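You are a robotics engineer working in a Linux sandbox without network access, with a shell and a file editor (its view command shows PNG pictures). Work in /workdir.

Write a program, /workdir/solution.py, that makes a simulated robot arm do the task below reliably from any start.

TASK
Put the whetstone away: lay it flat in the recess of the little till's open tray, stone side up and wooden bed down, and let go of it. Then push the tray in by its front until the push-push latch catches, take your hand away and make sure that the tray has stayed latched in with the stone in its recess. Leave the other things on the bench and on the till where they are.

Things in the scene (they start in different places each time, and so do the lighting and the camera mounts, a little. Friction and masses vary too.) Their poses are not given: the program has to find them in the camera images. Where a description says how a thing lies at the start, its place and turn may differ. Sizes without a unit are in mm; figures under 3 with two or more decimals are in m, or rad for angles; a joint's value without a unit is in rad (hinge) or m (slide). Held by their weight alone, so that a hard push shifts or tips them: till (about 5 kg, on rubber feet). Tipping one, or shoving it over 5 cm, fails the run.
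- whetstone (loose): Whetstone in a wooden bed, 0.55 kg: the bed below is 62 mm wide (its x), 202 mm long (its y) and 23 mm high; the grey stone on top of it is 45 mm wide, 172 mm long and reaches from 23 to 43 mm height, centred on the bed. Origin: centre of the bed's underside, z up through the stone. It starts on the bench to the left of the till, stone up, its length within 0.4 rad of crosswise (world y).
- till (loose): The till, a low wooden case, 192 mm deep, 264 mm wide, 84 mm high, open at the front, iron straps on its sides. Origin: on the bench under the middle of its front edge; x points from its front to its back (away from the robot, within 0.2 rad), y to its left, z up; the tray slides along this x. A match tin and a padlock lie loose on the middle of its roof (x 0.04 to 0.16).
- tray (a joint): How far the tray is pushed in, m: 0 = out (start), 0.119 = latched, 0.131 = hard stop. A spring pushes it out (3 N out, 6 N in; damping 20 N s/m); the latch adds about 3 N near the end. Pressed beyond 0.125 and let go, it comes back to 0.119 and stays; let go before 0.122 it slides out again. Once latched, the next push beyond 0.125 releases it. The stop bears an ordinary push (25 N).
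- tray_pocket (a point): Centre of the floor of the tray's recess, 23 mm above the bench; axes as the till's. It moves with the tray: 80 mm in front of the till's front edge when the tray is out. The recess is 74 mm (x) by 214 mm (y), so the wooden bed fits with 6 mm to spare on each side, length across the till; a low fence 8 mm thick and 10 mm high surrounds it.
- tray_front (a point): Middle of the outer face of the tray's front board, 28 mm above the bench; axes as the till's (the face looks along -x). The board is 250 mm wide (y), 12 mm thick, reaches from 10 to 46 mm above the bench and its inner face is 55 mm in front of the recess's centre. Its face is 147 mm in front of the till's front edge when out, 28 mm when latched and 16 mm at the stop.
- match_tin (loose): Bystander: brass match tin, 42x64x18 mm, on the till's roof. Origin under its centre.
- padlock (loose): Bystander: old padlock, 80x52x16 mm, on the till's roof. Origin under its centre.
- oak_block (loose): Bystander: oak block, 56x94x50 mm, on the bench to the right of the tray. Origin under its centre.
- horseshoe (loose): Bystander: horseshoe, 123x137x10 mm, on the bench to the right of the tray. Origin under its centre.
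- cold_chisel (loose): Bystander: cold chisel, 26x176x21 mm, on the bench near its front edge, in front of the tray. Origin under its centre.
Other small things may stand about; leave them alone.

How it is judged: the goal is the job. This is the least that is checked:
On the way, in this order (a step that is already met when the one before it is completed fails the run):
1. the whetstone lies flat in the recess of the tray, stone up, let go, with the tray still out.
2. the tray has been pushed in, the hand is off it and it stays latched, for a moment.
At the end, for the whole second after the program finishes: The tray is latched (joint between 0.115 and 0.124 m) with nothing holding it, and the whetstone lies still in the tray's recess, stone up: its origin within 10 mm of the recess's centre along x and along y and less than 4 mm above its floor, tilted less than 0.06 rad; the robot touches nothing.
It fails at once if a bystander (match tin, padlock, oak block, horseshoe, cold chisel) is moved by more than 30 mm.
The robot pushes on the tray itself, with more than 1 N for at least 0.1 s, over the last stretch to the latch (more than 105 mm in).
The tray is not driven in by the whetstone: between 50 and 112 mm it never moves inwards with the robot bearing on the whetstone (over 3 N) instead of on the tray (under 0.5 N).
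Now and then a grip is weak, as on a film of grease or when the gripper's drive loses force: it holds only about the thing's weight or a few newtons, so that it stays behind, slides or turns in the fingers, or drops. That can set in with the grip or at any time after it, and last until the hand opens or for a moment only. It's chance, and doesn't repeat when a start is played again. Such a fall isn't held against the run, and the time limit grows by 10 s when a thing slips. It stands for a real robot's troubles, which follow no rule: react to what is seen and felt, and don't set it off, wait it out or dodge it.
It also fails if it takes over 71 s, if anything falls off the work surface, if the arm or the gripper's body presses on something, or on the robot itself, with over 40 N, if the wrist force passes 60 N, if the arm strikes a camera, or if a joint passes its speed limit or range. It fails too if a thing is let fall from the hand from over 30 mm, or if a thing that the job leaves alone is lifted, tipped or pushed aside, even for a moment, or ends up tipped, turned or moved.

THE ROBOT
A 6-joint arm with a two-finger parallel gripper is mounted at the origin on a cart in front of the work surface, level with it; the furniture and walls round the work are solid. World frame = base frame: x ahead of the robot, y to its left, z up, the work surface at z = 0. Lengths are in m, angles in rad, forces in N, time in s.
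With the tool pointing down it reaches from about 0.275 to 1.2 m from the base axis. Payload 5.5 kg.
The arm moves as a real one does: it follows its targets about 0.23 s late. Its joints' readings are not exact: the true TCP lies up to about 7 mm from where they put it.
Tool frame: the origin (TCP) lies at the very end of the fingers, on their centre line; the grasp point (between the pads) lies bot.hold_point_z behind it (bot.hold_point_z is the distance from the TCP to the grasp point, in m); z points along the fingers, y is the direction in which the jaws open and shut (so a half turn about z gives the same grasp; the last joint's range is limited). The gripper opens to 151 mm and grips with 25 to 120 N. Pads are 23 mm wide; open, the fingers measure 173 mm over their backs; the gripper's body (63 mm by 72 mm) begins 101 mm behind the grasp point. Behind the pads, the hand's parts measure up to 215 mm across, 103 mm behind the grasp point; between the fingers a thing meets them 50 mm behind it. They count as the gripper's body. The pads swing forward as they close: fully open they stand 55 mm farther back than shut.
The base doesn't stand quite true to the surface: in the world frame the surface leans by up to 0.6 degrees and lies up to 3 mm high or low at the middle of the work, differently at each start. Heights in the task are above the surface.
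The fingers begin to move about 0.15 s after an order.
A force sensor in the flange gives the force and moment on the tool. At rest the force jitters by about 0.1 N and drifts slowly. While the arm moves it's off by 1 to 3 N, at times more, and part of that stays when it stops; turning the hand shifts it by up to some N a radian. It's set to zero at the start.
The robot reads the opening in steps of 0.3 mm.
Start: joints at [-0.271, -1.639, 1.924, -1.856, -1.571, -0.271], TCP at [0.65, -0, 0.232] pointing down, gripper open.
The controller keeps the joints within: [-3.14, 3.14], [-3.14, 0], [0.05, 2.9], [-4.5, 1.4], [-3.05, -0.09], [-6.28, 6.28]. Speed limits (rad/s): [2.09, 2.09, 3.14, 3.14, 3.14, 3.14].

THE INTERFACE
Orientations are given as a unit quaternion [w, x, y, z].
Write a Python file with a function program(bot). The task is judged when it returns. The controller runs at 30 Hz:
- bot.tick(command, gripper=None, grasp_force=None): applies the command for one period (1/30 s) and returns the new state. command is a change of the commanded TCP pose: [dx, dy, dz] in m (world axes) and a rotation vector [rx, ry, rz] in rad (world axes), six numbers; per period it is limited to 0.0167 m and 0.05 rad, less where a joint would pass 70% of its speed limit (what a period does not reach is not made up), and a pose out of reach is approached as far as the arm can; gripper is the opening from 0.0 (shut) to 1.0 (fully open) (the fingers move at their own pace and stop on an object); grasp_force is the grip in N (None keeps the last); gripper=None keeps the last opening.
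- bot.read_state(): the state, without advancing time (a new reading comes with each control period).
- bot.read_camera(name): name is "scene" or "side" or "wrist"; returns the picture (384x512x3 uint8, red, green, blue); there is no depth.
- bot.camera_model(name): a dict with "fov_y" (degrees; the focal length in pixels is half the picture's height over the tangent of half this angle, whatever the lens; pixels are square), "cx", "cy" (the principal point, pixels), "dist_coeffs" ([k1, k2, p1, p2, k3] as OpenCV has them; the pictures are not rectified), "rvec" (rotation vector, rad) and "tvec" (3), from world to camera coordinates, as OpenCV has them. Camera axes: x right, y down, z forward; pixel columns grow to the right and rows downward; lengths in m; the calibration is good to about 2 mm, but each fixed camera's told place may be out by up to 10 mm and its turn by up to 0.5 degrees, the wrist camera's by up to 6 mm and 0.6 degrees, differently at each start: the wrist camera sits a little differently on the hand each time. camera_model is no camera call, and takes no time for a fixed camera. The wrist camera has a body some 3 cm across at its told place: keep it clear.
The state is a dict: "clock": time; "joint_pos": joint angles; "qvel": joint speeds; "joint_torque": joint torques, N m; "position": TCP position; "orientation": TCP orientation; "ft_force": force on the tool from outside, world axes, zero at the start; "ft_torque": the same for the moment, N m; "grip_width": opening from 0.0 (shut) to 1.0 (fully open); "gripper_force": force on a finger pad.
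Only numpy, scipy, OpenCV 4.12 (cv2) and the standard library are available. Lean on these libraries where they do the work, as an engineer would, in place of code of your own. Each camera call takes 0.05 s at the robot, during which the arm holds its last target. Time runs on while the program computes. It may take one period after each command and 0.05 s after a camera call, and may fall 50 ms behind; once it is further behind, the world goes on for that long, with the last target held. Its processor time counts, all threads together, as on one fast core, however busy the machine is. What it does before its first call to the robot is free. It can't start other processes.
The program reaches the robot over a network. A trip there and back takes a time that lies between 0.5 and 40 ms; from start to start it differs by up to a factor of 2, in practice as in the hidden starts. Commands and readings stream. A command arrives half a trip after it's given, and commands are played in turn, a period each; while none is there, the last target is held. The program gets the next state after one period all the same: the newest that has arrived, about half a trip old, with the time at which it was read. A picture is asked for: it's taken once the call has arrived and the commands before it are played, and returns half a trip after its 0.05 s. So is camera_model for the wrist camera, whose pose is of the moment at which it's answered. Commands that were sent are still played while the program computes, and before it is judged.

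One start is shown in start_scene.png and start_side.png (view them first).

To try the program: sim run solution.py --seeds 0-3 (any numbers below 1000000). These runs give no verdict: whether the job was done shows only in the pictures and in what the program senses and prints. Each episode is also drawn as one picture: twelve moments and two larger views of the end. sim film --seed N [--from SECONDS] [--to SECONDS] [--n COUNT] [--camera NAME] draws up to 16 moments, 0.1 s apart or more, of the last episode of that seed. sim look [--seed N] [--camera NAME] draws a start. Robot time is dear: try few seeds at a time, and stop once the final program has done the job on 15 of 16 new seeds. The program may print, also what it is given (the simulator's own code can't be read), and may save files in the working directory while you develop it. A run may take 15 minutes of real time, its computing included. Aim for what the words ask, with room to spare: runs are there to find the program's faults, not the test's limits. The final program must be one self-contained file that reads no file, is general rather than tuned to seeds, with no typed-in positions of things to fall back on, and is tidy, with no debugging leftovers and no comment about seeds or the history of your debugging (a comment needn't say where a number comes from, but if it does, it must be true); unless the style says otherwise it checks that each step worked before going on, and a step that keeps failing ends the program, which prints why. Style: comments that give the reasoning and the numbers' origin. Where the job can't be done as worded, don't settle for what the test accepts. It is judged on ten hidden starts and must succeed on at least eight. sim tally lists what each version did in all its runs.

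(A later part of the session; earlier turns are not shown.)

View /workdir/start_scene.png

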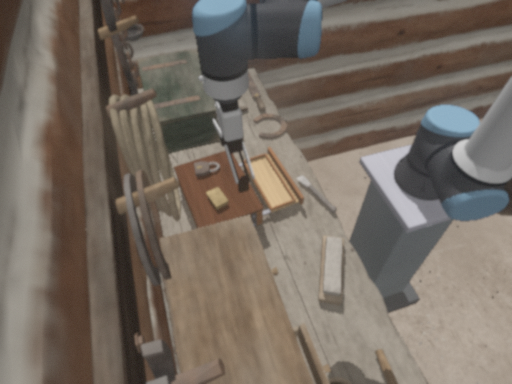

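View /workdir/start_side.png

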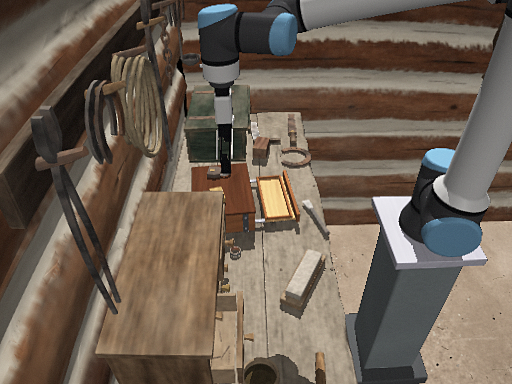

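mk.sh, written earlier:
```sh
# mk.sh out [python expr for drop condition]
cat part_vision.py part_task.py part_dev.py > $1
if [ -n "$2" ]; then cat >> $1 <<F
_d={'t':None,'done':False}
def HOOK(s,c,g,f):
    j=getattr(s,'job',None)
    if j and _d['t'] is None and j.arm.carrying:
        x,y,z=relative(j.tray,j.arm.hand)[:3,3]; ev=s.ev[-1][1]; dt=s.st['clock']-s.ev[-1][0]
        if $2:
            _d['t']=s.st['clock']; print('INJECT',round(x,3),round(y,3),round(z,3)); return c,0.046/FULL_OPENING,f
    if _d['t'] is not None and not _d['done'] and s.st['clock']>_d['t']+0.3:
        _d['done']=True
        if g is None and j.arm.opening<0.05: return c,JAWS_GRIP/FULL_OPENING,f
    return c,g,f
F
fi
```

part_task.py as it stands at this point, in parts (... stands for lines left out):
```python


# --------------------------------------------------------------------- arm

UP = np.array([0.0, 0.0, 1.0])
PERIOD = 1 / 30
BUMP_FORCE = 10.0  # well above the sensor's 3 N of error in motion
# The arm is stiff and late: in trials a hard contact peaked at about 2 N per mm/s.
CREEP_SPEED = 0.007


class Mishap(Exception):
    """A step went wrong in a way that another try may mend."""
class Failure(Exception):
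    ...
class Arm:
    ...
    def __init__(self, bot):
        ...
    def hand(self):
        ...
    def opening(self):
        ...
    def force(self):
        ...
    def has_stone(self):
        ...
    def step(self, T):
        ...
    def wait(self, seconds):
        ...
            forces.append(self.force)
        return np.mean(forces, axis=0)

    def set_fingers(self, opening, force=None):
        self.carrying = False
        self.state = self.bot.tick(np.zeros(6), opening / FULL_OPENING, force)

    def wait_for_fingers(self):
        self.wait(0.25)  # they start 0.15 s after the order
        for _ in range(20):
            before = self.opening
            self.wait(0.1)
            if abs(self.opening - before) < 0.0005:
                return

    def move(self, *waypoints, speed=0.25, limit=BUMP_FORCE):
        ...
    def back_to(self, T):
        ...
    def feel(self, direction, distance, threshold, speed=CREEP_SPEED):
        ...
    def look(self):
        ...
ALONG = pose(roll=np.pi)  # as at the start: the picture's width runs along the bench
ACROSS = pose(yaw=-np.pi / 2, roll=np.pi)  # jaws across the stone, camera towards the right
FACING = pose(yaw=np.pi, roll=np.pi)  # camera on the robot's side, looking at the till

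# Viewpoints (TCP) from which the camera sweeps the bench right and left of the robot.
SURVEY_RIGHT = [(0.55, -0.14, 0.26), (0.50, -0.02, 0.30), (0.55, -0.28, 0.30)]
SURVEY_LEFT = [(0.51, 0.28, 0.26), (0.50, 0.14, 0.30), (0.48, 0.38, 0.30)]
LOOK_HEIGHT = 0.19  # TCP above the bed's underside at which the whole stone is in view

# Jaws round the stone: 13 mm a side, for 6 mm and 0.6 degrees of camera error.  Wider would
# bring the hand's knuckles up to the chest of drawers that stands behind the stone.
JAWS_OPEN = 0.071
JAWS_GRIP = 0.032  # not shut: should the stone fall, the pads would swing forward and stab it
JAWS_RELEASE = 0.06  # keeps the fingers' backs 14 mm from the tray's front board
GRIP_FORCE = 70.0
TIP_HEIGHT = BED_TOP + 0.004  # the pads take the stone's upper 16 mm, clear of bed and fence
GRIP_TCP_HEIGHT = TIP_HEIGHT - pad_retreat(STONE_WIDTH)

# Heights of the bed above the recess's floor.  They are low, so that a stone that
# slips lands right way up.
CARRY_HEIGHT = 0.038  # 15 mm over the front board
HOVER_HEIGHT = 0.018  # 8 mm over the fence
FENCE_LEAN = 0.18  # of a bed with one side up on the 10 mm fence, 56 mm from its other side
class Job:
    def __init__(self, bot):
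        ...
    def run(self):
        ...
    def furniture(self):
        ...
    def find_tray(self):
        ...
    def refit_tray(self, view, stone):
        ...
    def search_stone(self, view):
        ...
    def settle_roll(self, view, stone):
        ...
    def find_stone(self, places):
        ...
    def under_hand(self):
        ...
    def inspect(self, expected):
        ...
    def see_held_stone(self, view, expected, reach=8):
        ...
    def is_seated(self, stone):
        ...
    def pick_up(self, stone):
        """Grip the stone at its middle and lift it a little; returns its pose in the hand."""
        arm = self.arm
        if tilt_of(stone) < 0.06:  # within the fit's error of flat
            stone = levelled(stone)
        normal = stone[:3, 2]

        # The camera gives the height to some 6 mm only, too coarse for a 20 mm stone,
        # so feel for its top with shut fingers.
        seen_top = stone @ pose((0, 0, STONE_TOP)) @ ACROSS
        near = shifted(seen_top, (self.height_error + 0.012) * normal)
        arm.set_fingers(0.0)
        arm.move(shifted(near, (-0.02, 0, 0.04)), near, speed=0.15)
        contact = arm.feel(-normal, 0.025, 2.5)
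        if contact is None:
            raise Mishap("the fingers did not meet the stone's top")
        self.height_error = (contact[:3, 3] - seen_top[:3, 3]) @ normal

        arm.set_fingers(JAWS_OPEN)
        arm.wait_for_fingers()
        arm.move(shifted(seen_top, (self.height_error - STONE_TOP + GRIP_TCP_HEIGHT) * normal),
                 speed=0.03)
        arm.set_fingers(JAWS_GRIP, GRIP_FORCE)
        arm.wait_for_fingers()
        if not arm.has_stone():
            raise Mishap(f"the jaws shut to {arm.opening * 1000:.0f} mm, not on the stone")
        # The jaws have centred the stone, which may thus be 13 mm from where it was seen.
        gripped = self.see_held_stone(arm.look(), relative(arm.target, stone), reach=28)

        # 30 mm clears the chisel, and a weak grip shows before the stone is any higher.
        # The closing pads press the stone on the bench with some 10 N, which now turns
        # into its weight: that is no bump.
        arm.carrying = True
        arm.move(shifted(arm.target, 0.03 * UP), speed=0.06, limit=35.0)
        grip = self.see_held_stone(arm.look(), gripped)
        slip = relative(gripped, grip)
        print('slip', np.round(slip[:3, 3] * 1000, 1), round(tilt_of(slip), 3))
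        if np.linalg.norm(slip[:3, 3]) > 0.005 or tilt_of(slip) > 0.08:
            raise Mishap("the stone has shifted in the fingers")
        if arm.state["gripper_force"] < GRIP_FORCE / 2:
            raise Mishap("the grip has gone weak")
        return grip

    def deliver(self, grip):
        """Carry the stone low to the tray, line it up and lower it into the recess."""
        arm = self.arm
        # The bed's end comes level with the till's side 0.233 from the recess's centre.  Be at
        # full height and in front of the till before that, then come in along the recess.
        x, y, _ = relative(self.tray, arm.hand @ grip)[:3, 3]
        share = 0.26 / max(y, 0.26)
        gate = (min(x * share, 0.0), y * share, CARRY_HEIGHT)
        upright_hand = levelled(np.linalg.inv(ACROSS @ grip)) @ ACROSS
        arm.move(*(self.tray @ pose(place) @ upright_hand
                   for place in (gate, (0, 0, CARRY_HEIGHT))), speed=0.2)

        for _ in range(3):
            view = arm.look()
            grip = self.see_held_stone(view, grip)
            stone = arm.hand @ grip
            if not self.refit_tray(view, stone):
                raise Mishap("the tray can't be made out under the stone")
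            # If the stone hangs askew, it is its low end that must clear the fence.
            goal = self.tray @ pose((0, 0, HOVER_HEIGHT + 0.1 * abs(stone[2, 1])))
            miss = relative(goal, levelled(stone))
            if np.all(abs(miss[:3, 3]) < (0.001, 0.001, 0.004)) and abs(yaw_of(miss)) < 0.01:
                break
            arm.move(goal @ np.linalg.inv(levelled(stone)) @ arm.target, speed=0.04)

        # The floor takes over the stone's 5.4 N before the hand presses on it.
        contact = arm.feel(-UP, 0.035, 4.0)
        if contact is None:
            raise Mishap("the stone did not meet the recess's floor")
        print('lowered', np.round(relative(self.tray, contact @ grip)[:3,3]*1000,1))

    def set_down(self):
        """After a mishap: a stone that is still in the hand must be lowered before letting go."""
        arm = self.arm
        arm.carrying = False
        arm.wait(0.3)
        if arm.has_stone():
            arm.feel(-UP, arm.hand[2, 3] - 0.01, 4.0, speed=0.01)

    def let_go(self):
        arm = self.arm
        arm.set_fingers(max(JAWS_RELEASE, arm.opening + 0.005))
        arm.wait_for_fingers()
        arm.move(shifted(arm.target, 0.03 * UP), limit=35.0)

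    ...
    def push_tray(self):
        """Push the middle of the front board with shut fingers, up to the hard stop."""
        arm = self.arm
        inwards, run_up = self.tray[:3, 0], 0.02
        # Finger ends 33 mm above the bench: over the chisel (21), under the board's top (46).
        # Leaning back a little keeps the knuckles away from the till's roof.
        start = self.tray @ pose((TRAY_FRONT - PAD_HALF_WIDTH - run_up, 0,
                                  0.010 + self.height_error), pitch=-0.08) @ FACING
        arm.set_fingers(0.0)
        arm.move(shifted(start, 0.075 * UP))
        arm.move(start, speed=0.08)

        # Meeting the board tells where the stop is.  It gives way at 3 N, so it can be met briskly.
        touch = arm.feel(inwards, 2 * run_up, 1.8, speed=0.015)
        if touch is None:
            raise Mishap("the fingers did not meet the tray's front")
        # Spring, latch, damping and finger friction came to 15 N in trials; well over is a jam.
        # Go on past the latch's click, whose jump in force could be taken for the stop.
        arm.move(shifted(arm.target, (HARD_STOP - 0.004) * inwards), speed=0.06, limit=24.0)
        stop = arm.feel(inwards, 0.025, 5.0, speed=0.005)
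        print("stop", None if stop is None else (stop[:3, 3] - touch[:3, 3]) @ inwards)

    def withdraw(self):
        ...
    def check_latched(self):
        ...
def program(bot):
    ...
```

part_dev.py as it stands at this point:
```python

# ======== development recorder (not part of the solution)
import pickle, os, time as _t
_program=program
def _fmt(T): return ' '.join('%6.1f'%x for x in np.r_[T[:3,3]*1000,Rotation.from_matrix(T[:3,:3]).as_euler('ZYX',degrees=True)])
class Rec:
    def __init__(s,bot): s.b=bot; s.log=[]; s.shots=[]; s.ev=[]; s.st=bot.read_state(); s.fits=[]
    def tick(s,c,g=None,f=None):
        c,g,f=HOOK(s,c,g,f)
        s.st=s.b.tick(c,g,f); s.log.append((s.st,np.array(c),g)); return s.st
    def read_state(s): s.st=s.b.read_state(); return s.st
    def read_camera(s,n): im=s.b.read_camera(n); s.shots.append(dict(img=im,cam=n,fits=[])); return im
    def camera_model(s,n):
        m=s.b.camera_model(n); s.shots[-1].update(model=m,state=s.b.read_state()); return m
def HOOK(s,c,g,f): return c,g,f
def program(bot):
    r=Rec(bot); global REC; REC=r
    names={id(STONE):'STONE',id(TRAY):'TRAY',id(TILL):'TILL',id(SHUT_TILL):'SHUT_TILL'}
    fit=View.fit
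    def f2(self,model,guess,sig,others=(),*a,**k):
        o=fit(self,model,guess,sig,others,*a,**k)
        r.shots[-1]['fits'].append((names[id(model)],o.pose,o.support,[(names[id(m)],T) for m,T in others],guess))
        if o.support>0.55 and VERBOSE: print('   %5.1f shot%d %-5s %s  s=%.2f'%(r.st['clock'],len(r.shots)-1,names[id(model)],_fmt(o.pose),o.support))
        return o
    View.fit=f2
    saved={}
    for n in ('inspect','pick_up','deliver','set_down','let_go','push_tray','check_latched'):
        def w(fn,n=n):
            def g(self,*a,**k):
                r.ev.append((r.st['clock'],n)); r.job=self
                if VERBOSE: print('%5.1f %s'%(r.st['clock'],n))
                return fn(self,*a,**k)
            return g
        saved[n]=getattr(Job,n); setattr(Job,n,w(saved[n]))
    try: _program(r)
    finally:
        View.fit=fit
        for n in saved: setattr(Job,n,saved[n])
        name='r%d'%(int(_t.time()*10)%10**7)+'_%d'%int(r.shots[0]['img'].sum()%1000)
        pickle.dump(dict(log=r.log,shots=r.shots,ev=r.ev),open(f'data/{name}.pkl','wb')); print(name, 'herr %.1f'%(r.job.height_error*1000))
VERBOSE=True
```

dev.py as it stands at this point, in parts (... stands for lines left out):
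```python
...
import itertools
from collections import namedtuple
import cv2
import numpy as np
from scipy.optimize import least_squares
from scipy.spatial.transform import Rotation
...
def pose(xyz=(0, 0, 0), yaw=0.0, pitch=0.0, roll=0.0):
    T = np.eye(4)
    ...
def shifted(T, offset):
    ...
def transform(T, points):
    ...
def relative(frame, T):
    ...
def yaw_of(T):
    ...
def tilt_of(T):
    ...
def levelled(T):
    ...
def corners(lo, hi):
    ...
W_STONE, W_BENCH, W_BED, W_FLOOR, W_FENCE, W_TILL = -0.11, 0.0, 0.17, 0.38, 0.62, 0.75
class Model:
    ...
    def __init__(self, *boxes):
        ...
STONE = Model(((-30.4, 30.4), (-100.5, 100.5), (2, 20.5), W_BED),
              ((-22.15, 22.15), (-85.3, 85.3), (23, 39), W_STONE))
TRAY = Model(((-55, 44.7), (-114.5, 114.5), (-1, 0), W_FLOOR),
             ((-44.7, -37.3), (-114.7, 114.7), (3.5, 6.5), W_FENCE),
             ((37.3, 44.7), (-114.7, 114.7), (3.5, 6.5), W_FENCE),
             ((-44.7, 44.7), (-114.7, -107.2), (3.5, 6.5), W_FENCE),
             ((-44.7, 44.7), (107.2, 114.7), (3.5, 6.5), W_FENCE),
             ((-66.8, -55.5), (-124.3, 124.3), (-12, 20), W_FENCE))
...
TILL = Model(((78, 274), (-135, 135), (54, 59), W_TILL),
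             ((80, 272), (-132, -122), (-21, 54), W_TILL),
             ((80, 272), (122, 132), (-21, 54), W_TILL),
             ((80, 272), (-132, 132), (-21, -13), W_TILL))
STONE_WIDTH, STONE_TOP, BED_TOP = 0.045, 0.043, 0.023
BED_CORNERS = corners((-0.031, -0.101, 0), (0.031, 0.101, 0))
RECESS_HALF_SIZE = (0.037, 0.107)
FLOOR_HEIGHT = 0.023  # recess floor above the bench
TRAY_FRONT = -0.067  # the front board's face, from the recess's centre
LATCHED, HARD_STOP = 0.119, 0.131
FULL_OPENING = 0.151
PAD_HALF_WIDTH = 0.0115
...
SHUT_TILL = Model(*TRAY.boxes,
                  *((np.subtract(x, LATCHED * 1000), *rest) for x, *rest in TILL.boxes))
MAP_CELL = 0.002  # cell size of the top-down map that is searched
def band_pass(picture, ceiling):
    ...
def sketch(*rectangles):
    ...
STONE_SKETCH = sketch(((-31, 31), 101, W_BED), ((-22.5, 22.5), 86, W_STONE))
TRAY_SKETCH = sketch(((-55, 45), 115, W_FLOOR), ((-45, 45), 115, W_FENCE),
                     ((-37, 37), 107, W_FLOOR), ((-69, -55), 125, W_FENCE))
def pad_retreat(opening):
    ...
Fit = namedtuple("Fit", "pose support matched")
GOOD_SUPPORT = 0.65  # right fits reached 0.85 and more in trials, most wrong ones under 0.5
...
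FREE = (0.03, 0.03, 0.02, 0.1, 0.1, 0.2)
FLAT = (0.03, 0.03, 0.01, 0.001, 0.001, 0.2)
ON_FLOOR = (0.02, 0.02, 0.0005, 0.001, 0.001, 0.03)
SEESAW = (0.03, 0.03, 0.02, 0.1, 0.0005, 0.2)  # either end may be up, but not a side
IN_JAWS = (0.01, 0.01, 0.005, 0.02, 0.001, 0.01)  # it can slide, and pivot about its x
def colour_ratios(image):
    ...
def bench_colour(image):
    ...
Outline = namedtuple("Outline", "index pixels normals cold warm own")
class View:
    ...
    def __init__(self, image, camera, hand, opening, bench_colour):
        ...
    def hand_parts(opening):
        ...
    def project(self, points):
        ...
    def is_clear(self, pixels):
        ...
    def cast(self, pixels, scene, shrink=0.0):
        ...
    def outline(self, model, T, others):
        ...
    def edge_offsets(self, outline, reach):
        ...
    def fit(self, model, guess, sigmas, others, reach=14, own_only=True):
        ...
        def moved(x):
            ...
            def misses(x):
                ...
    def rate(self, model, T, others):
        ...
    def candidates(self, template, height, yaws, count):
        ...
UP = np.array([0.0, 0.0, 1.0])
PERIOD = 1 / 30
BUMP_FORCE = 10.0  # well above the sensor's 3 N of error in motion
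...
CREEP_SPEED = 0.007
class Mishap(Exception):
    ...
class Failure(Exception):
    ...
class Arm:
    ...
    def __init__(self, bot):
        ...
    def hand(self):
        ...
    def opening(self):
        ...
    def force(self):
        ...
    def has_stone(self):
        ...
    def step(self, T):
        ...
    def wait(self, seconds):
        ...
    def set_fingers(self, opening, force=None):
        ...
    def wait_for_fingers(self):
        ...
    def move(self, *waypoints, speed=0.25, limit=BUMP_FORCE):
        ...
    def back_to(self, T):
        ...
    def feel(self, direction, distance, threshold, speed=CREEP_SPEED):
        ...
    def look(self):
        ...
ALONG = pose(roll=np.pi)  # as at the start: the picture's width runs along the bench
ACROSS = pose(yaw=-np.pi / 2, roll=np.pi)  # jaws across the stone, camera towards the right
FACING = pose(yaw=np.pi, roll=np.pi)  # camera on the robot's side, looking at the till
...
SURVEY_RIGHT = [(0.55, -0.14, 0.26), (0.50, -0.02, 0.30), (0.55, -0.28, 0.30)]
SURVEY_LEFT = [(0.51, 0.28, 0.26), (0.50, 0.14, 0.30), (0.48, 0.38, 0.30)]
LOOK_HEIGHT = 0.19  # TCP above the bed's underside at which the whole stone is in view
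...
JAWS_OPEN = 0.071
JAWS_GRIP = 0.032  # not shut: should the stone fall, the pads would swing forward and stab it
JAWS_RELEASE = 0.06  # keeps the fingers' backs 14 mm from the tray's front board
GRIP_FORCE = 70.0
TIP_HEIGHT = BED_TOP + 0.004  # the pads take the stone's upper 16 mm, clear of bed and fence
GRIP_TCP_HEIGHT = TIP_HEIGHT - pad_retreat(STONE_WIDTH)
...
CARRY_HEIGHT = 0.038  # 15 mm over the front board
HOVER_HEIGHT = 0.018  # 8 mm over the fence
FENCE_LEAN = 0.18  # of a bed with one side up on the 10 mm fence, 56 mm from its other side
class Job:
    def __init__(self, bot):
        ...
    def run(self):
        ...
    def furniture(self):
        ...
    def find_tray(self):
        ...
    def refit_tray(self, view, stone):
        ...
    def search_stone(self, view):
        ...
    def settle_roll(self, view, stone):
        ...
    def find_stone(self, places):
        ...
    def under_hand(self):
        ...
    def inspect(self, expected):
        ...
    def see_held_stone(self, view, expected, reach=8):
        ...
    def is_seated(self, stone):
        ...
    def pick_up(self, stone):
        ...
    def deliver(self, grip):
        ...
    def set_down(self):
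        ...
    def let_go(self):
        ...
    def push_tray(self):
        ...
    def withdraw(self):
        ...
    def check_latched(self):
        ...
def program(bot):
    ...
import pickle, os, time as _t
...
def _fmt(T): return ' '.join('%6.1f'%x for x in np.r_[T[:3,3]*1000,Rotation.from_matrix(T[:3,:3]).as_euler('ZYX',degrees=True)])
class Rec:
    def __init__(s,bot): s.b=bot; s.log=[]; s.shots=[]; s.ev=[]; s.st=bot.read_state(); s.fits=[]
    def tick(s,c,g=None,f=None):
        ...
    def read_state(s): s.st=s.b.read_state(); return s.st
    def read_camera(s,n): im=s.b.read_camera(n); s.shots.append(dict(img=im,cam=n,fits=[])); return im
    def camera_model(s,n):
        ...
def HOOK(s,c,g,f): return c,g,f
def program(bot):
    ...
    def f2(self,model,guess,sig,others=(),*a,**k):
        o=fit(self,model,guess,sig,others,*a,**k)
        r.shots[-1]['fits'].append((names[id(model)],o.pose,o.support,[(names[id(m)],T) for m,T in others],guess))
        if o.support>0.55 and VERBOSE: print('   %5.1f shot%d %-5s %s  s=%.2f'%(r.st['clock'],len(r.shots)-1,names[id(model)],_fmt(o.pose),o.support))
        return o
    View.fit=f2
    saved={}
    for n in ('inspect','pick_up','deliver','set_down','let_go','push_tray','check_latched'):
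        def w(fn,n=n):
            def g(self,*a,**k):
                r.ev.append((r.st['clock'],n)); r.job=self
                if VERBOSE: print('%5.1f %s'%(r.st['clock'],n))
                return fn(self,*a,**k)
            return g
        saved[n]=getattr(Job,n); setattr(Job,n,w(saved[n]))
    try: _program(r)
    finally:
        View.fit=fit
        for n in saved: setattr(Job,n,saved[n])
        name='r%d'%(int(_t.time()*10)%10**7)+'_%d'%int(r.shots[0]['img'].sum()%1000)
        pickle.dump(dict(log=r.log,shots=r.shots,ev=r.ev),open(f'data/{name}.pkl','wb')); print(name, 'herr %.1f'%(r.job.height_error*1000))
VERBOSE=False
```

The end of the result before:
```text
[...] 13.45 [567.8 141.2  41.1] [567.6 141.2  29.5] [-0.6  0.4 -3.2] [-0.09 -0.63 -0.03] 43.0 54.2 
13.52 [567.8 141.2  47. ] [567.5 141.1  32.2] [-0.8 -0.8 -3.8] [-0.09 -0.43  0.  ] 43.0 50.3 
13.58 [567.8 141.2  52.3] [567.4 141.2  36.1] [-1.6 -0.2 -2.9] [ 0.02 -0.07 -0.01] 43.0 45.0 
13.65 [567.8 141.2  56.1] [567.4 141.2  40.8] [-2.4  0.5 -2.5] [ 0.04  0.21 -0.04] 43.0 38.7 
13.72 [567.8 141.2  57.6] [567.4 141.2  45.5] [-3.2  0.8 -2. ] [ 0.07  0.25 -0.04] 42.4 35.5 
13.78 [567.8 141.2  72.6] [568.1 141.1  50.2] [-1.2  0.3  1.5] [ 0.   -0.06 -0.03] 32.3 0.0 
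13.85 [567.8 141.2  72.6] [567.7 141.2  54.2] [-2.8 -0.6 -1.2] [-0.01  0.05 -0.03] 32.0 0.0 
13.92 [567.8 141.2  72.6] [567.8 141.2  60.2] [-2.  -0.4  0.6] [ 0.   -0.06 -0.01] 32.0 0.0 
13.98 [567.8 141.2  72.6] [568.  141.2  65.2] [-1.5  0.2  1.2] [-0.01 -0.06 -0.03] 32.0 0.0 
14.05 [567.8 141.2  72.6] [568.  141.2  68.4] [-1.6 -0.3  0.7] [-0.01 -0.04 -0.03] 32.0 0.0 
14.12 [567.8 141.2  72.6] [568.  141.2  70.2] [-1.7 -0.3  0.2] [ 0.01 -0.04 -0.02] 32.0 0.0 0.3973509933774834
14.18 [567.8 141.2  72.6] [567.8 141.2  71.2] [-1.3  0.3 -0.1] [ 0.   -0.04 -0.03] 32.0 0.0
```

```bash
cd /workdir; python3 - <<'E'
import re
s=open('part_task.py').read()
def rep(a,b):
    global s
    assert s.count(a)==1,a
    s=s.replace(a,b)
def between(a,b,new):
    global s
    i=s.index(a);j=s.index(b,i);s=s[:i]+new+s[j:]
s=re.sub(r"        print\(['\"](slip|lowered|stop|latch|inside)['\"].*\n","",s)
rep("BUMP_FORCE = 10.0","BUMP_FORCE = 14.0")
rep('''    def wait_for_fingers(self):''','''    def close_gently(self, opening, force):
        """At their own pace the pads, swinging forward, would hammer the stone on the bench."""
        for gap in np.arange(self.opening, opening, -0.045 * PERIOD):
            self.set_fingers(gap, force)
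        self.set_fingers(opening)
        self.wait_for_fingers()

    def wait_for_fingers(self):''')
rep('''        arm.set_fingers(JAWS_GRIP, GRIP_FORCE)
        arm.wait_for_fingers()
''','''        arm.close_gently(JAWS_GRIP, GRIP_FORCE)
''')
rep("13 mm a side, for 6 mm","11 mm a side, for 6 mm");rep("JAWS_OPEN = 0.071","JAWS_OPEN = 0.067");rep("may thus be 13 mm","may thus be 11 mm")
between("        if tilt_of(stone) < 0.06:  # within","        near =",'''        top = stone @ pose((0, 0, STONE_TOP))
        if tilt_of(top) < 0.06:  # within the fit's error of flat
            top = levelled(top)
        stone, normal = top @ pose((0, 0, -STONE_TOP)), top[:3, 2]

        # The camera gives the height to some 6 mm only, too coarse for a 20 mm stone,
        # so feel for its top with shut fingers.
        seen_top = top @ ACROSS
''')
rep("arm.feel(-normal, 0.025, 2.5)","arm.feel(-normal, 0.025, TOUCH_FORCE)")
rep('''        contact = arm.feel(-UP, 0.035, 4.0)
        if contact is None:''','''        if arm.feel(-UP, 0.035, TOUCH_FORCE) is None:''')
rep("        # The floor takes over the stone's 5.4 N before the hand presses on it.\n","")
rep("0.01, 4.0, speed=0.01)","0.01, TOUCH_FORCE, speed=0.01)")
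rep("GRIP_FORCE = 70.0\n","GRIP_FORCE = 70.0\nTOUCH_FORCE = 4.0  # over the sensor's error, and under the stone's weight of 5.4 N\n")
rep('''        touch = arm.feel(inwards, 2 * run_up, 1.8, speed=0.015)
        if touch is None:''','''        if arm.feel(inwards, 2 * run_up, 1.8, speed=0.015) is None:''')
rep('''        stop = arm.feel(inwards, 0.025, 5.0, speed=0.005)
''','''        # 5 N on top of the spring and the latch stays well within the stop's 25 N.
        if arm.feel(inwards, 0.025, 5.0, speed=0.005) is None:
            raise Mishap("the tray did not reach its stop")
''')
rep("        arm.set_fingers(max(JAWS_RELEASE, arm.opening + 0.005))","        arm.set_fingers(JAWS_OPEN if arm.opening > 0.05 else JAWS_RELEASE)  # it may be on the bed")
open('part_task.py','w').write(s)
s=open('part_dev.py').read()
rep("VERBOSE=True","VERBOSE=False")
open('part_dev.py','w').write(s)
E
cat part_vision.py part_task.py > solution.py; cp solution.py sol.py; awk 'length>100{print FILENAME":"FNR}' solution.py; cat solution.py
```

```text
"""Lay the whetstone in the till's tray and latch the tray.

Everything is found with the wrist camera, by fitting box models to the edges
in a "warmth" picture, log(red / blue).  Shadows scale red and blue alike and so
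vanish from it, while stone, bench, bed and tray each have their own level.

The recess leaves 6 mm a side, which is no more than the errors of the camera's
mount and of the arm.  So the stone in the hand and the recess under it are
measured in one and the same picture, where those errors cancel, and every
contact (stone top, recess floor, the tray's stop) is found by force.

Poses are 4x4 matrices in the world frame; units are m, rad, N and s.
"""
import itertools
from collections import namedtuple

import cv2
import numpy as np
from scipy.optimize import least_squares
from scipy.spatial.transform import Rotation

# ---------------------------------------------------------------- geometry


def pose(xyz=(0, 0, 0), yaw=0.0, pitch=0.0, roll=0.0):
    T = np.eye(4)
    T[:3, :3] = Rotation.from_euler("ZYX", [yaw, pitch, roll]).as_matrix()
    T[:3, 3] = xyz
    return T


def shifted(T, offset):
    """T moved by an offset given in world axes."""
    return pose(offset) @ T


def transform(T, points):
    return np.asarray(points) @ T[:3, :3].T + T[:3, 3]


def relative(frame, T):
    return np.linalg.inv(frame) @ T


def yaw_of(T):
    return np.arctan2(T[1, 0], T[0, 0])


def tilt_of(T):
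    return np.arccos(np.clip(T[2, 2], -1, 1))


def levelled(T):
    return pose(T[:3, 3], yaw_of(T))


def corners(lo, hi):
    return np.array(list(itertools.product(*zip(lo, hi))))


# ------------------------------------------------------------------ models

# Warmth of each material relative to the bench, as measured in wrist pictures.
W_STONE, W_BENCH, W_BED, W_FLOOR, W_FENCE, W_TILL = -0.11, 0.0, 0.17, 0.38, 0.62, 0.75


class Model:
    """Boxes (x, y and z ranges in mm, warmth), with points strung along their edges."""

    def __init__(self, *boxes):
        self.boxes = boxes
        ranges = np.array([box[:3] for box in boxes]) / 1000
        self.lo, self.hi = ranges[..., 0], ranges[..., 1]
        self.warmth = np.array([box[3] for box in boxes])
        points, directions = [], []
        for lo, hi in zip(self.lo, self.hi):
            for axis in (0, 1):  # the upright edges are too short to help
                for corner in corners(lo, hi):
                    if corner[axis] == lo[axis]:
                        # Stay 4 mm off the corners, which are rounded.
                        for along in np.arange(0.004, hi[axis] - lo[axis] - 0.004, 0.004):
                            points.append(corner + along * np.eye(3)[axis])
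                            directions.append(np.eye(3)[axis])
        self.points, self.directions = np.array(points), np.array(directions)


# The task's sizes, trimmed to the outlines that the rounded edges show in wrist
# pictures: by under 1 mm in width and by 2 to 4 mm in height.  The stone's origin is
# under its bed; the tray's and the till's is the middle of the recess's floor, tray out.
STONE = Model(((-30.4, 30.4), (-100.5, 100.5), (2, 20.5), W_BED),
              ((-22.15, 22.15), (-85.3, 85.3), (23, 39), W_STONE))
TRAY = Model(((-55, 44.7), (-114.5, 114.5), (-1, 0), W_FLOOR),
             ((-44.7, -37.3), (-114.7, 114.7), (3.5, 6.5), W_FENCE),
             ((37.3, 44.7), (-114.7, 114.7), (3.5, 6.5), W_FENCE),
             ((-44.7, 44.7), (-114.7, -107.2), (3.5, 6.5), W_FENCE),
             ((-44.7, 44.7), (107.2, 114.7), (3.5, 6.5), W_FENCE),
             ((-66.8, -55.5), (-124.3, 124.3), (-12, 20), W_FENCE))
# Roof, sides and bottom; in pictures the roof overhangs the case by 2 to 3 mm.
TILL = Model(((78, 274), (-135, 135), (54, 59), W_TILL),
             ((80, 272), (-132, -122), (-21, 54), W_TILL),
             ((80, 272), (122, 132), (-21, 54), W_TILL),
             ((80, 272), (-132, 132), (-21, -13), W_TILL))
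STONE_WIDTH, STONE_TOP, BED_TOP = 0.045, 0.043, 0.023
BED_CORNERS = corners((-0.031, -0.101, 0), (0.031, 0.101, 0))
RECESS_HALF_SIZE = (0.037, 0.107)
FLOOR_HEIGHT = 0.023  # recess floor above the bench
TRAY_FRONT = -0.067  # the front board's face, from the recess's centre
LATCHED, HARD_STOP = 0.119, 0.131
FULL_OPENING = 0.151
PAD_HALF_WIDTH = 0.0115

# The till with its tray latched; the origin has gone in with the recess.
SHUT_TILL = Model(*TRAY.boxes,
                  *((np.subtract(x, LATCHED * 1000), *rest) for x, *rest in TILL.boxes))

MAP_CELL = 0.002  # cell size of the top-down map that is searched


def band_pass(picture, ceiling):
    """Keep only the outlines among materials that are no warmer than the ceiling."""
    picture = np.clip(picture, W_STONE, ceiling)
    return cv2.GaussianBlur(picture, (0, 0), 1.0) - cv2.GaussianBlur(picture, (0, 0), 3.0)


def sketch(*rectangles):
    """Top-down template, rows along x: rectangles (x range, half length in y, warmth) in mm."""
    half_x = max(abs(x) for r in rectangles for x in r[0]) + 8
    half_y = max(r[1] for r in rectangles) + 8
    nx, ny = (round(h / 1000 / MAP_CELL) for h in (half_x, half_y))
    x, y = np.mgrid[-nx:nx + 1, -ny:ny + 1] * MAP_CELL * 1000
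    picture = np.full(x.shape, W_BENCH, np.float32)
    for (x0, x1), half, warmth in rectangles:
        picture[(x > x0) & (x < x1) & (abs(y) < half)] = warmth
    return picture


STONE_SKETCH = sketch(((-31, 31), 101, W_BED), ((-22.5, 22.5), 86, W_STONE))
TRAY_SKETCH = sketch(((-55, 45), 115, W_FLOOR), ((-45, 45), 115, W_FENCE),
                     ((-37, 37), 107, W_FLOOR), ((-69, -55), 125, W_FENCE))


def pad_retreat(opening):
    """How far the finger ends stand behind the TCP at this opening.

    They ride on 100 mm links; a swing from 8.2 to 63.9 degrees gives the
    task's 151 mm of opening and 55 mm of retreat.
    """
    shut = np.radians(8.2)
    return 0.1 * (np.cos(shut) - np.cos(np.arcsin(np.sin(shut) + opening / 0.2)))


# ------------------------------------------------------------------ vision

# support: share of the model's own outline that lies on picture edges;
# matched: the same for all of its outline, including that against other models.
Fit = namedtuple("Fit", "pose support matched")
GOOD_SUPPORT = 0.65  # right fits reached 0.85 and more in trials, most wrong ones under 0.5

# How far a fit may stray from its guess: sigmas along and about the model's x, y and z.
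FREE = (0.03, 0.03, 0.02, 0.1, 0.1, 0.2)
FLAT = (0.03, 0.03, 0.01, 0.001, 0.001, 0.2)
ON_FLOOR = (0.02, 0.02, 0.0005, 0.001, 0.001, 0.03)
SEESAW = (0.03, 0.03, 0.02, 0.1, 0.0005, 0.2)  # either end may be up, but not a side
IN_JAWS = (0.01, 0.01, 0.005, 0.02, 0.001, 0.01)  # it can slide, and pivot about its x


def colour_ratios(image):
    """log(red / blue) and log(green / blue); the 4 tames the noise of dark pixels."""
    logs = np.log(cv2.GaussianBlur(image.astype(np.float32), (0, 0), 0.8) + 4)
    return logs[..., :2] - logs[..., 2:]


def bench_colour(image):
    """The bench's colour ratios in this light: it is what fills most of a survey picture
    between the greys (under 0.1) and the brown woods (over 0.45)."""
    ratios = colour_ratios(image).reshape(-1, 2)
    return np.median(ratios[(ratios[:, 0] > 0.1) & (ratios[:, 0] < 0.45)], axis=0)


# Points of a model that show in a picture: their indices, pixels, normals (towards the
# warmer side), the warmth due on either side, and whether no other model adjoins them.
Outline = namedtuple("Outline", "index pixels normals cold warm own")


class View:
    """One undistorted wrist picture, as warmth, with the hand masked out."""

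    def __init__(self, image, camera, hand, opening, bench_colour):
        rows, columns = image.shape[:2]
        focal = rows / 2 / np.tan(np.radians(camera["fov_y"]) / 2)
        self.K = np.array([[focal, 0, camera["cx"]], [0, focal, camera["cy"]], [0, 0, 1]])
        self.to_camera = np.eye(4)
        self.to_camera[:3, :3] = Rotation.from_rotvec(camera["rvec"]).as_matrix()
        self.to_camera[:3, 3] = camera["tvec"]
        self.to_world = np.linalg.inv(self.to_camera)

        image = cv2.undistort(image, self.K, np.asarray(camera["dist_coeffs"]))
        red, green = np.moveaxis(colour_ratios(image) - bench_colour, 2, 0)
        # Red saturates first on the pale floor of the tray; green, which follows it
        # at about 1 to 1.6 on these woods, then stands in.
        self.warmth = np.maximum(red, 1.6 * green)

        hidden = np.zeros((rows, columns), np.uint8)
        for part in self.hand_parts(opening):
            outline = np.round(self.project(transform(hand, part))).astype(np.int32)
            cv2.fillConvexPoly(hidden, cv2.convexHull(outline), 1)
        # 10 pixels cover the error of the camera's mount at the fingers' distance.
        self.clear = cv2.dilate(hidden, np.ones((21, 21), np.uint8)) == 0
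        self.clear[:4] = self.clear[-4:] = self.clear[:, :4] = self.clear[:, -4:] = False

    @staticmethod
    def hand_parts(opening):
        """Convex parts of the gripper in the tool frame, sized to cover it in pictures."""
        y, z = opening / 2, -pad_retreat(opening)
        pad = corners((-0.012, y, z - 0.06), (0.012, y + 0.013, z))
        links = np.vstack([corners((-0.02, y + 0.005, z - 0.09), (0.02, y + 0.033, z - 0.055)),
                           corners((-0.014, 0.012, -0.135), (0.014, 0.05, -0.125))])
        body = corners((-0.014, -0.04, -0.14), (0.014, 0.04, -0.12))
        return [body] + [part * (1, side, 1) for part in (pad, links) for side in (1, -1)]

    def project(self, points):
        p = transform(self.to_camera, points) @ self.K.T
        return p[:, :2] / p[:, 2:]

    def is_clear(self, pixels):
        u, v = np.round(pixels).astype(int).T
        rows, columns = self.clear.shape
        return self.clear[np.clip(v, 0, rows - 1), np.clip(u, 0, columns - 1)]

    def cast(self, pixels, scene, shrink=0.0):
        """Depth, warmth and number in [(model, pose), ...] of what these pixels would show."""
        rays = np.c_[pixels, np.ones(len(pixels))] @ np.linalg.inv(self.K).T
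        depth, warmth, number = (np.full(len(pixels), fill) for fill in (np.inf, W_BENCH, -1))
        for n, (model, T) in enumerate(scene):
            eye = relative(T, self.to_world)
            slowness = 1 / (eye[:3, :3] @ rays.T + 1e-12)
            for lo, hi, level in zip(model.lo + shrink, model.hi - shrink, model.warmth):
                a, b = ((face - eye[:3, 3])[:, None] * slowness for face in (lo, hi))
                enter, leave = np.minimum(a, b).max(0), np.maximum(a, b).min(0)
                hit = (enter < leave) & (enter < depth)
                depth[hit], warmth[hit], number[hit] = enter[hit], level, n
        return depth, warmth, number

    def outline(self, model, T, others):
        """The model's edge points that are in sight and show against another material."""
        world = transform(T, model.points)
        pixels = self.project(world)
        along = self.project(world + 0.001 * model.directions @ T[:3, :3].T) - pixels
        normals = along[:, ::-1] * (1, -1) / np.linalg.norm(along, axis=1, keepdims=True)
        scene = [(model, T), *others]
        # Shrink the boxes a hair, so that none hides its own edges.
        in_sight = self.cast(pixels, scene, 1e-5)[0] > transform(self.to_camera, world)[:, 2]
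        _, ahead, ahead_number = self.cast(pixels + 0.3 * normals, scene)
        _, behind, behind_number = self.cast(pixels - 0.3 * normals, scene)
        keep = in_sight & (abs(ahead - behind) > 0.15) & self.is_clear(pixels)
        fields = (np.arange(len(pixels)), pixels, normals * np.sign(ahead - behind)[:, None],
                  np.minimum(ahead, behind), np.maximum(ahead, behind),
                  np.maximum(ahead_number, behind_number) == 0)
        return Outline(*(field[keep] for field in fields))

    def edge_offsets(self, outline, reach):
        """Pixels along each normal to the nearest edge of the right kind; NaN if there's none."""
        steps = np.arange(-reach - 2, reach + 2.01, 0.25)
        where = outline.pixels[:, None] + steps[:, None] * outline.normals[:, None]
        profile = cv2.remap(self.warmth, where.astype(np.float32), None, cv2.INTER_LINEAR,
                            borderMode=cv2.BORDER_REPLICATE)
        steps = steps[8:-8]
        cold, warm = outline.cold[:, None], outline.warm[:, None]
        # The rise over 2 pixels, as a share of the step that is due; blur leaves about 0.6.
        rise = (profile[:, 12:-4] - profile[:, 4:-12]) / (warm - cold)
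        # Sides that are too warm belong to other materials.  Too cold is no objection,
        # as glare and saturation do that.
        excess = (np.maximum(profile[:, :-16] - cold, 0) / 0.2) ** 2 \
            + (np.maximum(profile[:, 16:] - warm, 0) / 0.2) ** 2
        merit = np.minimum(rise, 0.7) * np.exp(-excess)
        best = np.argmax(merit * np.exp(-0.5 * (steps / reach) ** 2), axis=1)
        found = merit[np.arange(len(best)), best] > 0.2
        # Climb to the top of that rise, which the preference for near edges has shifted.
        best = np.argmax(np.where(abs(steps - steps[best, None]) <= 1.25, rise, -1), axis=1)
        return np.where(found & (abs(steps[best]) < reach), steps[best], np.nan)

    def fit(self, model, guess, sigmas, others, reach=14, own_only=True):
        """Pull the model from the guess onto the picture's edges, looking ever nearer.

        Its outline against other models is used only on request, as that needs
        their poses to be known well.
        """
        def moved(x):
            x = x * sigmas
            step = np.eye(4)
            step[:3, :3], step[:3, 3] = Rotation.from_rotvec(x[3:]).as_matrix(), x[:3]
            return guess @ step

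        x = np.zeros(6)
        for reach in [r for r in (28, 20, 14, 8, 4, 3) if r <= reach]:
            outline = self.outline(model, moved(x), others)
            if len(outline.index) < 20:
                return Fit(guess, 0.0, 0.0)
            offsets = self.edge_offsets(outline, reach)
            found = ~np.isnan(offsets) & (outline.own | (not own_only))
            points, normals = model.points[outline.index[found]], outline.normals[found]
            targets = outline.pixels[found] + offsets[found, None] * normals

            def misses(x):
                error = ((self.project(transform(moved(x), points)) - targets) * normals).sum(1)
                # arctan caps the pull of wrong edges, and leaves the prior on x alone.
                scale = reach / 3
                return np.r_[scale * np.arctan(error / scale), x]

            x = least_squares(misses, x, max_nfev=8).x
        return self.rate(model, moved(x), others)

    def rate(self, model, T, others):
        outline = self.outline(model, T, others)
        # A strip under 2 pixels wide may be lost in the blur: don't count on its edges.
        cold, warm = (self.cast(outline.pixels + px * outline.normals, [(model, T), *others])[1]
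                      for px in (-2, 2))
< truncated lines 318-509 >
...S = pose(yaw=-np.pi / 2, roll=np.pi)  # jaws across the stone, camera towards the right
FACING = pose(yaw=np.pi, roll=np.pi)  # camera on the robot's side, looking at the till

# Viewpoints (TCP) from which the camera sweeps the bench right and left of the robot.
SURVEY_RIGHT = [(0.55, -0.14, 0.26), (0.50, -0.02, 0.30), (0.55, -0.28, 0.30)]
SURVEY_LEFT = [(0.51, 0.28, 0.26), (0.50, 0.14, 0.30), (0.48, 0.38, 0.30)]
LOOK_HEIGHT = 0.19  # TCP above the bed's underside at which the whole stone is in view

# Jaws round the stone: 11 mm a side, for 6 mm and 0.6 degrees of camera error.  Wider would
# bring the hand's knuckles up to the chest of drawers that stands behind the stone.
JAWS_OPEN = 0.067
JAWS_GRIP = 0.032  # not shut: should the stone fall, the pads would swing forward and stab it
JAWS_RELEASE = 0.06  # keeps the fingers' backs 14 mm from the tray's front board
GRIP_FORCE = 70.0
TOUCH_FORCE = 4.0  # over the sensor's error, and under the stone's weight of 5.4 N
TIP_HEIGHT = BED_TOP + 0.004  # the pads take the stone's upper 16 mm, clear of bed and fence
GRIP_TCP_HEIGHT = TIP_HEIGHT - pad_retreat(STONE_WIDTH)

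# Heights of the bed above the recess's floor.  They are low, so that a stone that
# slips lands right way up.
CARRY_HEIGHT = 0.038  # 15 mm over the front board
HOVER_HEIGHT = 0.018  # 8 mm over the fence
FENCE_LEAN = 0.18  # of a bed with one side up on the 10 mm fence, 56 mm from its other side


class Job:
    def __init__(self, bot):
        self.arm = Arm(bot)
        self.tray = None  # pose of the recess with the tray out, which also places the till
        self.height_error = 0.0  # felt minus seen height

    def run(self):
        self.find_tray()
        stone = self.inspect(self.find_stone(SURVEY_LEFT))
        for _ in range(4):
            try:
                self.deliver(self.pick_up(stone))
            except Mishap as mishap:
                print(f"Mishap: {mishap}.")
                self.set_down()
            self.let_go()
            stone = self.inspect(self.under_hand())
            if self.is_seated(stone):
                break
            print("The stone is not in the recess yet.")
        else:
            raise Failure("the stone is not in the recess after four tries")

        for _ in range(3):
            try:
                self.push_tray()
            except Mishap as mishap:
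                print(f"Mishap: {mishap}.")
            self.withdraw()
            if self.check_latched():
                return
            print("The tray has not stayed in.")
        raise Failure("the tray has not latched after three pushes")

    # ---- seeing

    def furniture(self):
        return [(TRAY, self.tray), (TILL, self.tray)]

    def find_tray(self):
        for place in SURVEY_RIGHT:
            self.arm.move(shifted(ALONG, place))
            view = self.arm.look()
            guesses = [pose((x, y, FLOOR_HEIGHT), yaw) for x, y, yaw in
                       view.candidates(TRAY_SKETCH, 0.03, np.arange(-0.25, 0.26, 0.05), 4)]
            best = max((view.fit(TRAY, T, FLAT, [(TILL, T)]) for T in guesses),
                       key=lambda fit: fit.support)
            if best.support > GOOD_SUPPORT:
                self.tray = best.pose
                return
        raise Failure("the open tray is nowhere to be seen")

    def refit_tray(self, view, stone):
        """Measure the tray in the picture that shows the stone, so both share its errors."""
        fit = view.fit(TRAY, self.tray, FLAT, [(STONE, stone), (TILL, self.tray)], reach=20)
        if fit.support > GOOD_SUPPORT:
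            self.tray = fit.pose
        return fit.support > GOOD_SUPPORT

    def search_stone(self, view):
        """The stone's pose, stone up at any turn, on the bench or on the tray; None if unseen."""
        best = Fit(None, 0.0, 0.0)
        for base in (0.0, FLOOR_HEIGHT + 0.005):
            for x, y, yaw in view.candidates(STONE_SKETCH, base + 0.035,
                                             np.arange(-1.5, 1.6, 0.07), 3):
                fit = view.fit(STONE, pose((x, y, base), yaw), FREE, self.furniture())
                best = max(best, fit, key=lambda fit: fit.support)
                if best.support > 0.9:
                    return best.pose
        return best.pose if best.support > GOOD_SUPPORT else None

    def settle_roll(self, view, stone):
        """Tell a stone that lies flat on the tray from one with a long side up on the fence.

        The grey stone's outline is much the same either way, but the bed's is not.
        """
        middle = transform(stone, (0, 0, STONE_TOP))
        ends = np.arcsin(stone[2, 1])
        flat, *others = [
            view.fit(STONE, pose(middle, yaw_of(stone), lean, rise) @ pose((0, 0, -STONE_TOP)),
                     sigmas, self.furniture(), reach=4, own_only=False)
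            for lean, rise, sigmas in ((0, 0, FLAT), (0, ends, SEESAW),
                                       (-FENCE_LEAN, ends, SEESAW), (FENCE_LEAN, ends, SEESAW))]
        best = max(others, key=lambda fit: fit.matched)
        # More freedom always fits a little better, so flat wins a near tie.
        if flat.matched > best.matched - 0.05:
            best = flat
        return best.pose if best.support > GOOD_SUPPORT else stone

    def find_stone(self, places):
        for place in places:
            self.arm.move(shifted(ALONG, place))
            stone = self.search_stone(self.arm.look())
            if stone is not None:
                return stone
        raise Failure("the whetstone is nowhere to be seen lying stone up")

    def under_hand(self):
        """The spot, and the turn, at which a stone that has left the hand should lie."""
        return levelled(self.arm.target @ np.linalg.inv(ACROSS))

    def inspect(self, expected):
        """Look closely from above, turned as for gripping; returns the stone's pose."""
        arm = self.arm
        arm.set_fingers(JAWS_OPEN)
        for _ in range(3):
            on_tray = relative(self.tray, expected)[1, 3] < 0.2
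            # Off the tray, 20 mm towards the robot keeps the knuckles from the chest's knobs.
            x, y = expected[:2, 3]
            place = (x, y, LOOK_HEIGHT + FLOOR_HEIGHT) if on_tray else (x - 0.02, y, LOOK_HEIGHT)
            arm.move(pose(place, yaw_of(expected)) @ ACROSS)
            view = arm.look()
            stone = self.search_stone(view)
            if stone is None:
                arm.move(shifted(arm.target, (0, 0, 0.28 - place[2])))
                stone = self.find_stone([(place[0], y, 0.28), *SURVEY_LEFT, *SURVEY_RIGHT])
            elif np.linalg.norm(stone[:2, 3] - expected[:2, 3]) < 0.04:
                if on_tray and self.refit_tray(view, stone):
                    return self.settle_roll(view, stone)
                return stone
            expected = stone
        raise Failure("no good look at the whetstone could be had")

    def see_held_stone(self, view, expected, reach=8):
        """The stone's pose in the hand's frame, given about what that is."""
        fit = view.fit(STONE, self.arm.hand @ expected, IN_JAWS, self.furniture(), reach)
        if fit.support < GOOD_SUPPORT:
            raise Mishap("the stone is not where it should be in the hand")
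        return relative(self.arm.hand, fit.pose)

    def is_seated(self, stone):
        stone = relative(self.tray, stone)
        spare = np.min(RECESS_HALF_SIZE - abs(transform(stone, BED_CORNERS)[:, :2]))
        # Within the fit's 1.5 mm of the fence, the bed may be against it or on it.  On it,
        # the stone leans or its middle is at least 5 mm higher.
        inside = spare > 0.0015 or (spare > -0.0015 and stone[2, 3] < 0.0025)
        return inside and tilt_of(stone) < 0.06

    # ---- the stone

    def pick_up(self, stone):
        """Grip the stone at its middle and lift it a little; returns its pose in the hand."""
        arm = self.arm
        top = stone @ pose((0, 0, STONE_TOP))
        if tilt_of(top) < 0.06:  # within the fit's error of flat
            top = levelled(top)
        stone, normal = top @ pose((0, 0, -STONE_TOP)), top[:3, 2]

        # The camera gives the height to some 6 mm only, too coarse for a 20 mm stone,
        # so feel for its top with shut fingers.
        seen_top = top @ ACROSS
        near = shifted(seen_top, (self.height_error + 0.012) * normal)
        arm.set_fingers(0.0)
        arm.move(shifted(near, (-0.02, 0, 0.04)), near, speed=0.15)
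        contact = arm.feel(-normal, 0.025, TOUCH_FORCE)
        if contact is None:
            raise Mishap("the fingers did not meet the stone's top")
        self.height_error = (contact[:3, 3] - seen_top[:3, 3]) @ normal

        arm.set_fingers(JAWS_OPEN)
        arm.wait_for_fingers()
        arm.move(shifted(seen_top, (self.height_error - STONE_TOP + GRIP_TCP_HEIGHT) * normal),
                 speed=0.03)
        arm.close_gently(JAWS_GRIP, GRIP_FORCE)
        if not arm.has_stone():
            raise Mishap(f"the jaws shut to {arm.opening * 1000:.0f} mm, not on the stone")
        # The jaws have centred the stone, which may thus be 11 mm from where it was seen.
        gripped = self.see_held_stone(arm.look(), relative(arm.target, stone), reach=28)

        # 30 mm clears the chisel, and a weak grip shows before the stone is any higher.
        # The closing pads press the stone on the bench with some 10 N, which now turns
        # into its weight: that is no bump.
        arm.carrying = True
        arm.move(shifted(arm.target, 0.03 * UP), speed=0.06, limit=35.0)
        grip = self.see_held_stone(arm.look(), gripped)
        slip = relative(gripped, grip)
        if np.linalg.norm(slip[:3, 3]) > 0.005 or tilt_of(slip) > 0.08:
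            raise Mishap("the stone has shifted in the fingers")
        if arm.state["gripper_force"] < GRIP_FORCE / 2:
            raise Mishap("the grip has gone weak")
        return grip

    def deliver(self, grip):
        """Carry the stone low to the tray, line it up and lower it into the recess."""
        arm = self.arm
        # The bed's end comes level with the till's side 0.233 from the recess's centre.  Be at
        # full height and in front of the till before that, then come in along the recess.
        x, y, _ = relative(self.tray, arm.hand @ grip)[:3, 3]
        share = 0.26 / max(y, 0.26)
        gate = (min(x * share, 0.0), y * share, CARRY_HEIGHT)
        upright_hand = levelled(np.linalg.inv(ACROSS @ grip)) @ ACROSS
        arm.move(*(self.tray @ pose(place) @ upright_hand
                   for place in (gate, (0, 0, CARRY_HEIGHT))), speed=0.2)

        for _ in range(3):
            view = arm.look()
            grip = self.see_held_stone(view, grip)
            stone = arm.hand @ grip
            if not self.refit_tray(view, stone):
                raise Mishap("the tray can't be made out under the stone")
            # If the stone hangs askew, it is its low end that must clear the fence.
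            goal = self.tray @ pose((0, 0, HOVER_HEIGHT + 0.1 * abs(stone[2, 1])))
            miss = relative(goal, levelled(stone))
            if np.all(abs(miss[:3, 3]) < (0.001, 0.001, 0.004)) and abs(yaw_of(miss)) < 0.01:
                break
            arm.move(goal @ np.linalg.inv(levelled(stone)) @ arm.target, speed=0.04)

        if arm.feel(-UP, 0.035, TOUCH_FORCE) is None:
            raise Mishap("the stone did not meet the recess's floor")

    def set_down(self):
        """After a mishap: a stone that is still in the hand must be lowered before letting go."""
        arm = self.arm
        arm.carrying = False
        arm.wait(0.3)
        if arm.has_stone():
            arm.feel(-UP, arm.hand[2, 3] - 0.01, TOUCH_FORCE, speed=0.01)

    def let_go(self):
        arm = self.arm
        arm.set_fingers(JAWS_OPEN if arm.opening > 0.05 else JAWS_RELEASE)  # it may be on the bed
        arm.wait_for_fingers()
        arm.move(shifted(arm.target, 0.03 * UP), limit=35.0)

    # ---- the tray

    def push_tray(self):
        """Push the middle of the front board with shut fingers, up to the hard stop."""
        arm = self.arm
        inwards, run_up = self.tray[:3, 0], 0.02
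        # Finger ends 33 mm above the bench: over the chisel (21), under the board's top (46).
        # Leaning back a little keeps the knuckles away from the till's roof.
        start = self.tray @ pose((TRAY_FRONT - PAD_HALF_WIDTH - run_up, 0,
                                  0.010 + self.height_error), pitch=-0.08) @ FACING
        arm.set_fingers(0.0)
        arm.move(shifted(start, 0.075 * UP))
        arm.move(start, speed=0.08)

        # Meeting the board tells where the stop is.  It gives way at 3 N, so it can be met briskly.
        if arm.feel(inwards, 2 * run_up, 1.8, speed=0.015) is None:
            raise Mishap("the fingers did not meet the tray's front")
        # Spring, latch, damping and finger friction came to 15 N in trials; well over is a jam.
        # Go on past the latch's click, whose jump in force could be taken for the stop.
        arm.move(shifted(arm.target, (HARD_STOP - 0.004) * inwards), speed=0.06, limit=24.0)
        # 5 N on top of the spring and the latch stays well within the stop's 25 N.
        if arm.feel(inwards, 0.025, 5.0, speed=0.005) is None:
            raise Mishap("the tray did not reach its stop")

    def withdraw(self):
        """Straight back and up, in one go: a second press would release the latch."""
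        back = shifted(self.arm.target, -0.035 * self.tray[:3, 0])
        self.arm.move(back, shifted(back, 0.07 * UP), speed=0.1, limit=35.0)

    def check_latched(self):
        """With the hand away, look into the till's mouth: is the tray in, and the stone in it?"""
        arm = self.arm
        arm.set_fingers(FULL_OPENING)
        arm.move(self.tray @ pose((0, 0, 0.12), pitch=-0.35) @ FACING)
        arm.wait_for_fingers()
        view = arm.look()
        latched = self.tray @ pose((LATCHED, 0, 0))
        till = view.fit(SHUT_TILL, latched, ON_FLOOR, [(STONE, latched)], reach=20, own_only=False)
        # A tray that has not caught is all the way out again by now, and fits no shut till.
        # 20 mm allows for the camera's error, which has turned round with the hand.
        if till.matched < GOOD_SUPPORT or np.linalg.norm(till.pose[:3, 3] - latched[:3, 3]) > 0.02:
            return False
        # Only the near side of the stone shows under the roof, for half the usual support.
        stone = view.fit(STONE, till.pose, ON_FLOOR, [(SHUT_TILL, till.pose)])
        if stone.support < GOOD_SUPPORT / 2 or abs(relative(till.pose, stone.pose)[0, 3]) > 0.01:
            raise Failure("the tray is latched, but the stone can't be seen in its recess")
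        return True


def program(bot):
    try:
        Job(bot).run()
    except (Failure, Mishap) as reason:
        print(f"Stopped: {reason}.")
    else:
        print("Done: the whetstone lies in the recess and the tray is latched.")
```

```bash
cd /workdir; python3 - <<'E'
def rep(a,b):
    global s
    assert s.count(a)==1,a
    s=s.replace(a,b)
s=open('part_vision.py').read()
rep("hand, opening, bench_colour):","hand, opening, bench):");rep("- bench_colour, 2, 0)","- bench, 2, 0)")
rep("by under 1 mm in width and by 2 to 4 mm in height.  The stone's origin is\n# under its bed; the tray's and the till's is the middle of the recess's floor, tray out.","by under 1 mm at the sides and up to 4 mm in height.  The stone's origin is\n# under its bed; the tray's and the till's is the middle of the recess's floor, tray out.")
rep("10 pixels cover","10 pixels allow for")
rep("They ride on 100 mm links; a swing from 8.2 to 63.9 degrees gives the\n    task's","They are taken to ride on 100 mm links, whose swing from 8.2 to 63.9 degrees\n    gives the task's")
rep("for reach in [r for r in (28, 20, 14, 8, 4, 3) if r <= reach]:","for radius in (r for r in (28, 20, 14, 8, 4, 3) if r <= reach):  # pixels")
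rep("offsets = self.edge_offsets(outline, reach)","offsets = self.edge_offsets(outline, radius)");rep("scale = reach / 3","scale = radius / 3")
rep("        steps = steps[8:-8]\n","        steps = steps[8:-8]  # quarter pixels, so 4 places make a pixel\n")
rep('''    def rate(self, model, T, others):
''','''    def rate(self, model, T, others):
        """How well the picture bears out the model at this pose."""
''')
open('part_vision.py','w').write(s)
s=open('part_task.py').read()
rep("came to 15 N in trials","came to 16 N in trials");rep("limit=24.0","limit=30.0")
rep('''    def is_seated(self, stone):
''','''    def is_seated(self, stone):
        """Does the stone lie flat, with all four corners of its bed inside the fence?"""
''')
rep('''        arm.set_fingers(JAWS_OPEN if arm.opening > 0.05 else JAWS_RELEASE)  # it may be on the bed
''','''        # Jaws that have shut on the 62 mm bed by mistake must open further.
        arm.set_fingers(JAWS_OPEN if arm.opening > 0.05 else JAWS_RELEASE)
''')
rep('''        arm.move(shifted(near, (-0.02, 0, 0.04)), near, speed=0.15)''','''        arm.move(shifted(near, (-0.02, 0, 0.04)), near, speed=0.15)  # in from the robot's side''')
open('part_task.py','w').write(s)
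E
cat part_vision.py part_task.py > solution.py; cp solution.py sol.py
bash mk.sh drop2.py "ev=='deliver' and y<0.075"; sim run drop2.py --seeds 165
bash mk.sh drop3.py "ev=='deliver' and y<0.01 and z<0.052"; cat >> drop3.py <<'E'
_pt=Job.push_tray; _n=[0]
def _short(self):
    _n[0]+=1
    if _n[0]>1: return _pt(self)
    arm=self.arm; f=arm.feel; c=[0]; global HARD_STOP
    def g(*a,**k):
        c[0]+=1
        return f(*a,**k) if c[0]==1 else arm.hand
    arm.feel=g; HARD_STOP=0.119; print('INJECT short push')
    try: _pt(self)
    finally: HARD_STOP=0.131; del arm.feel
Job.push_tray=_short
E
sim run drop3.py --seeds 19
```

```text
seed 165: ran (51.82 s, 1.03 s of it while the program computed)
  peaks (forces smoothed over 0.04 s; joint_speed as a share of its limit): {'wrist_N': 20.6, 'joint_speed': 0.4}
  printed:
    INJECT 0.0 0.069 0.059
    Mishap: the stone slipped out of the fingers.
    The stone is not in the recess yet.
    Done: the whetstone lies in the recess and the tray is latched.
    r2256221_350 herr -0.3
seed 165 drawn, picture: /workdir/pics/film_19_165.png
1 run
seed 19: ran (46.74 s, 0.82 s of it while the program computed)
  peaks (forces smoothed over 0.04 s; joint_speed as a share of its limit): {'wrist_N': 20.54, 'joint_speed': 0.48}
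  printed:
    INJECT -0.003 0.002 0.051
    Mishap: the stone slipped out of the fingers.
    INJECT short push
    The tray has not stayed in.
    Done: the whetstone lies in the recess and the tray is latched.
    r2256911_596 herr -2.6
seed 19 drawn, picture: /workdir/pics/film_20_19.png
1 run
```

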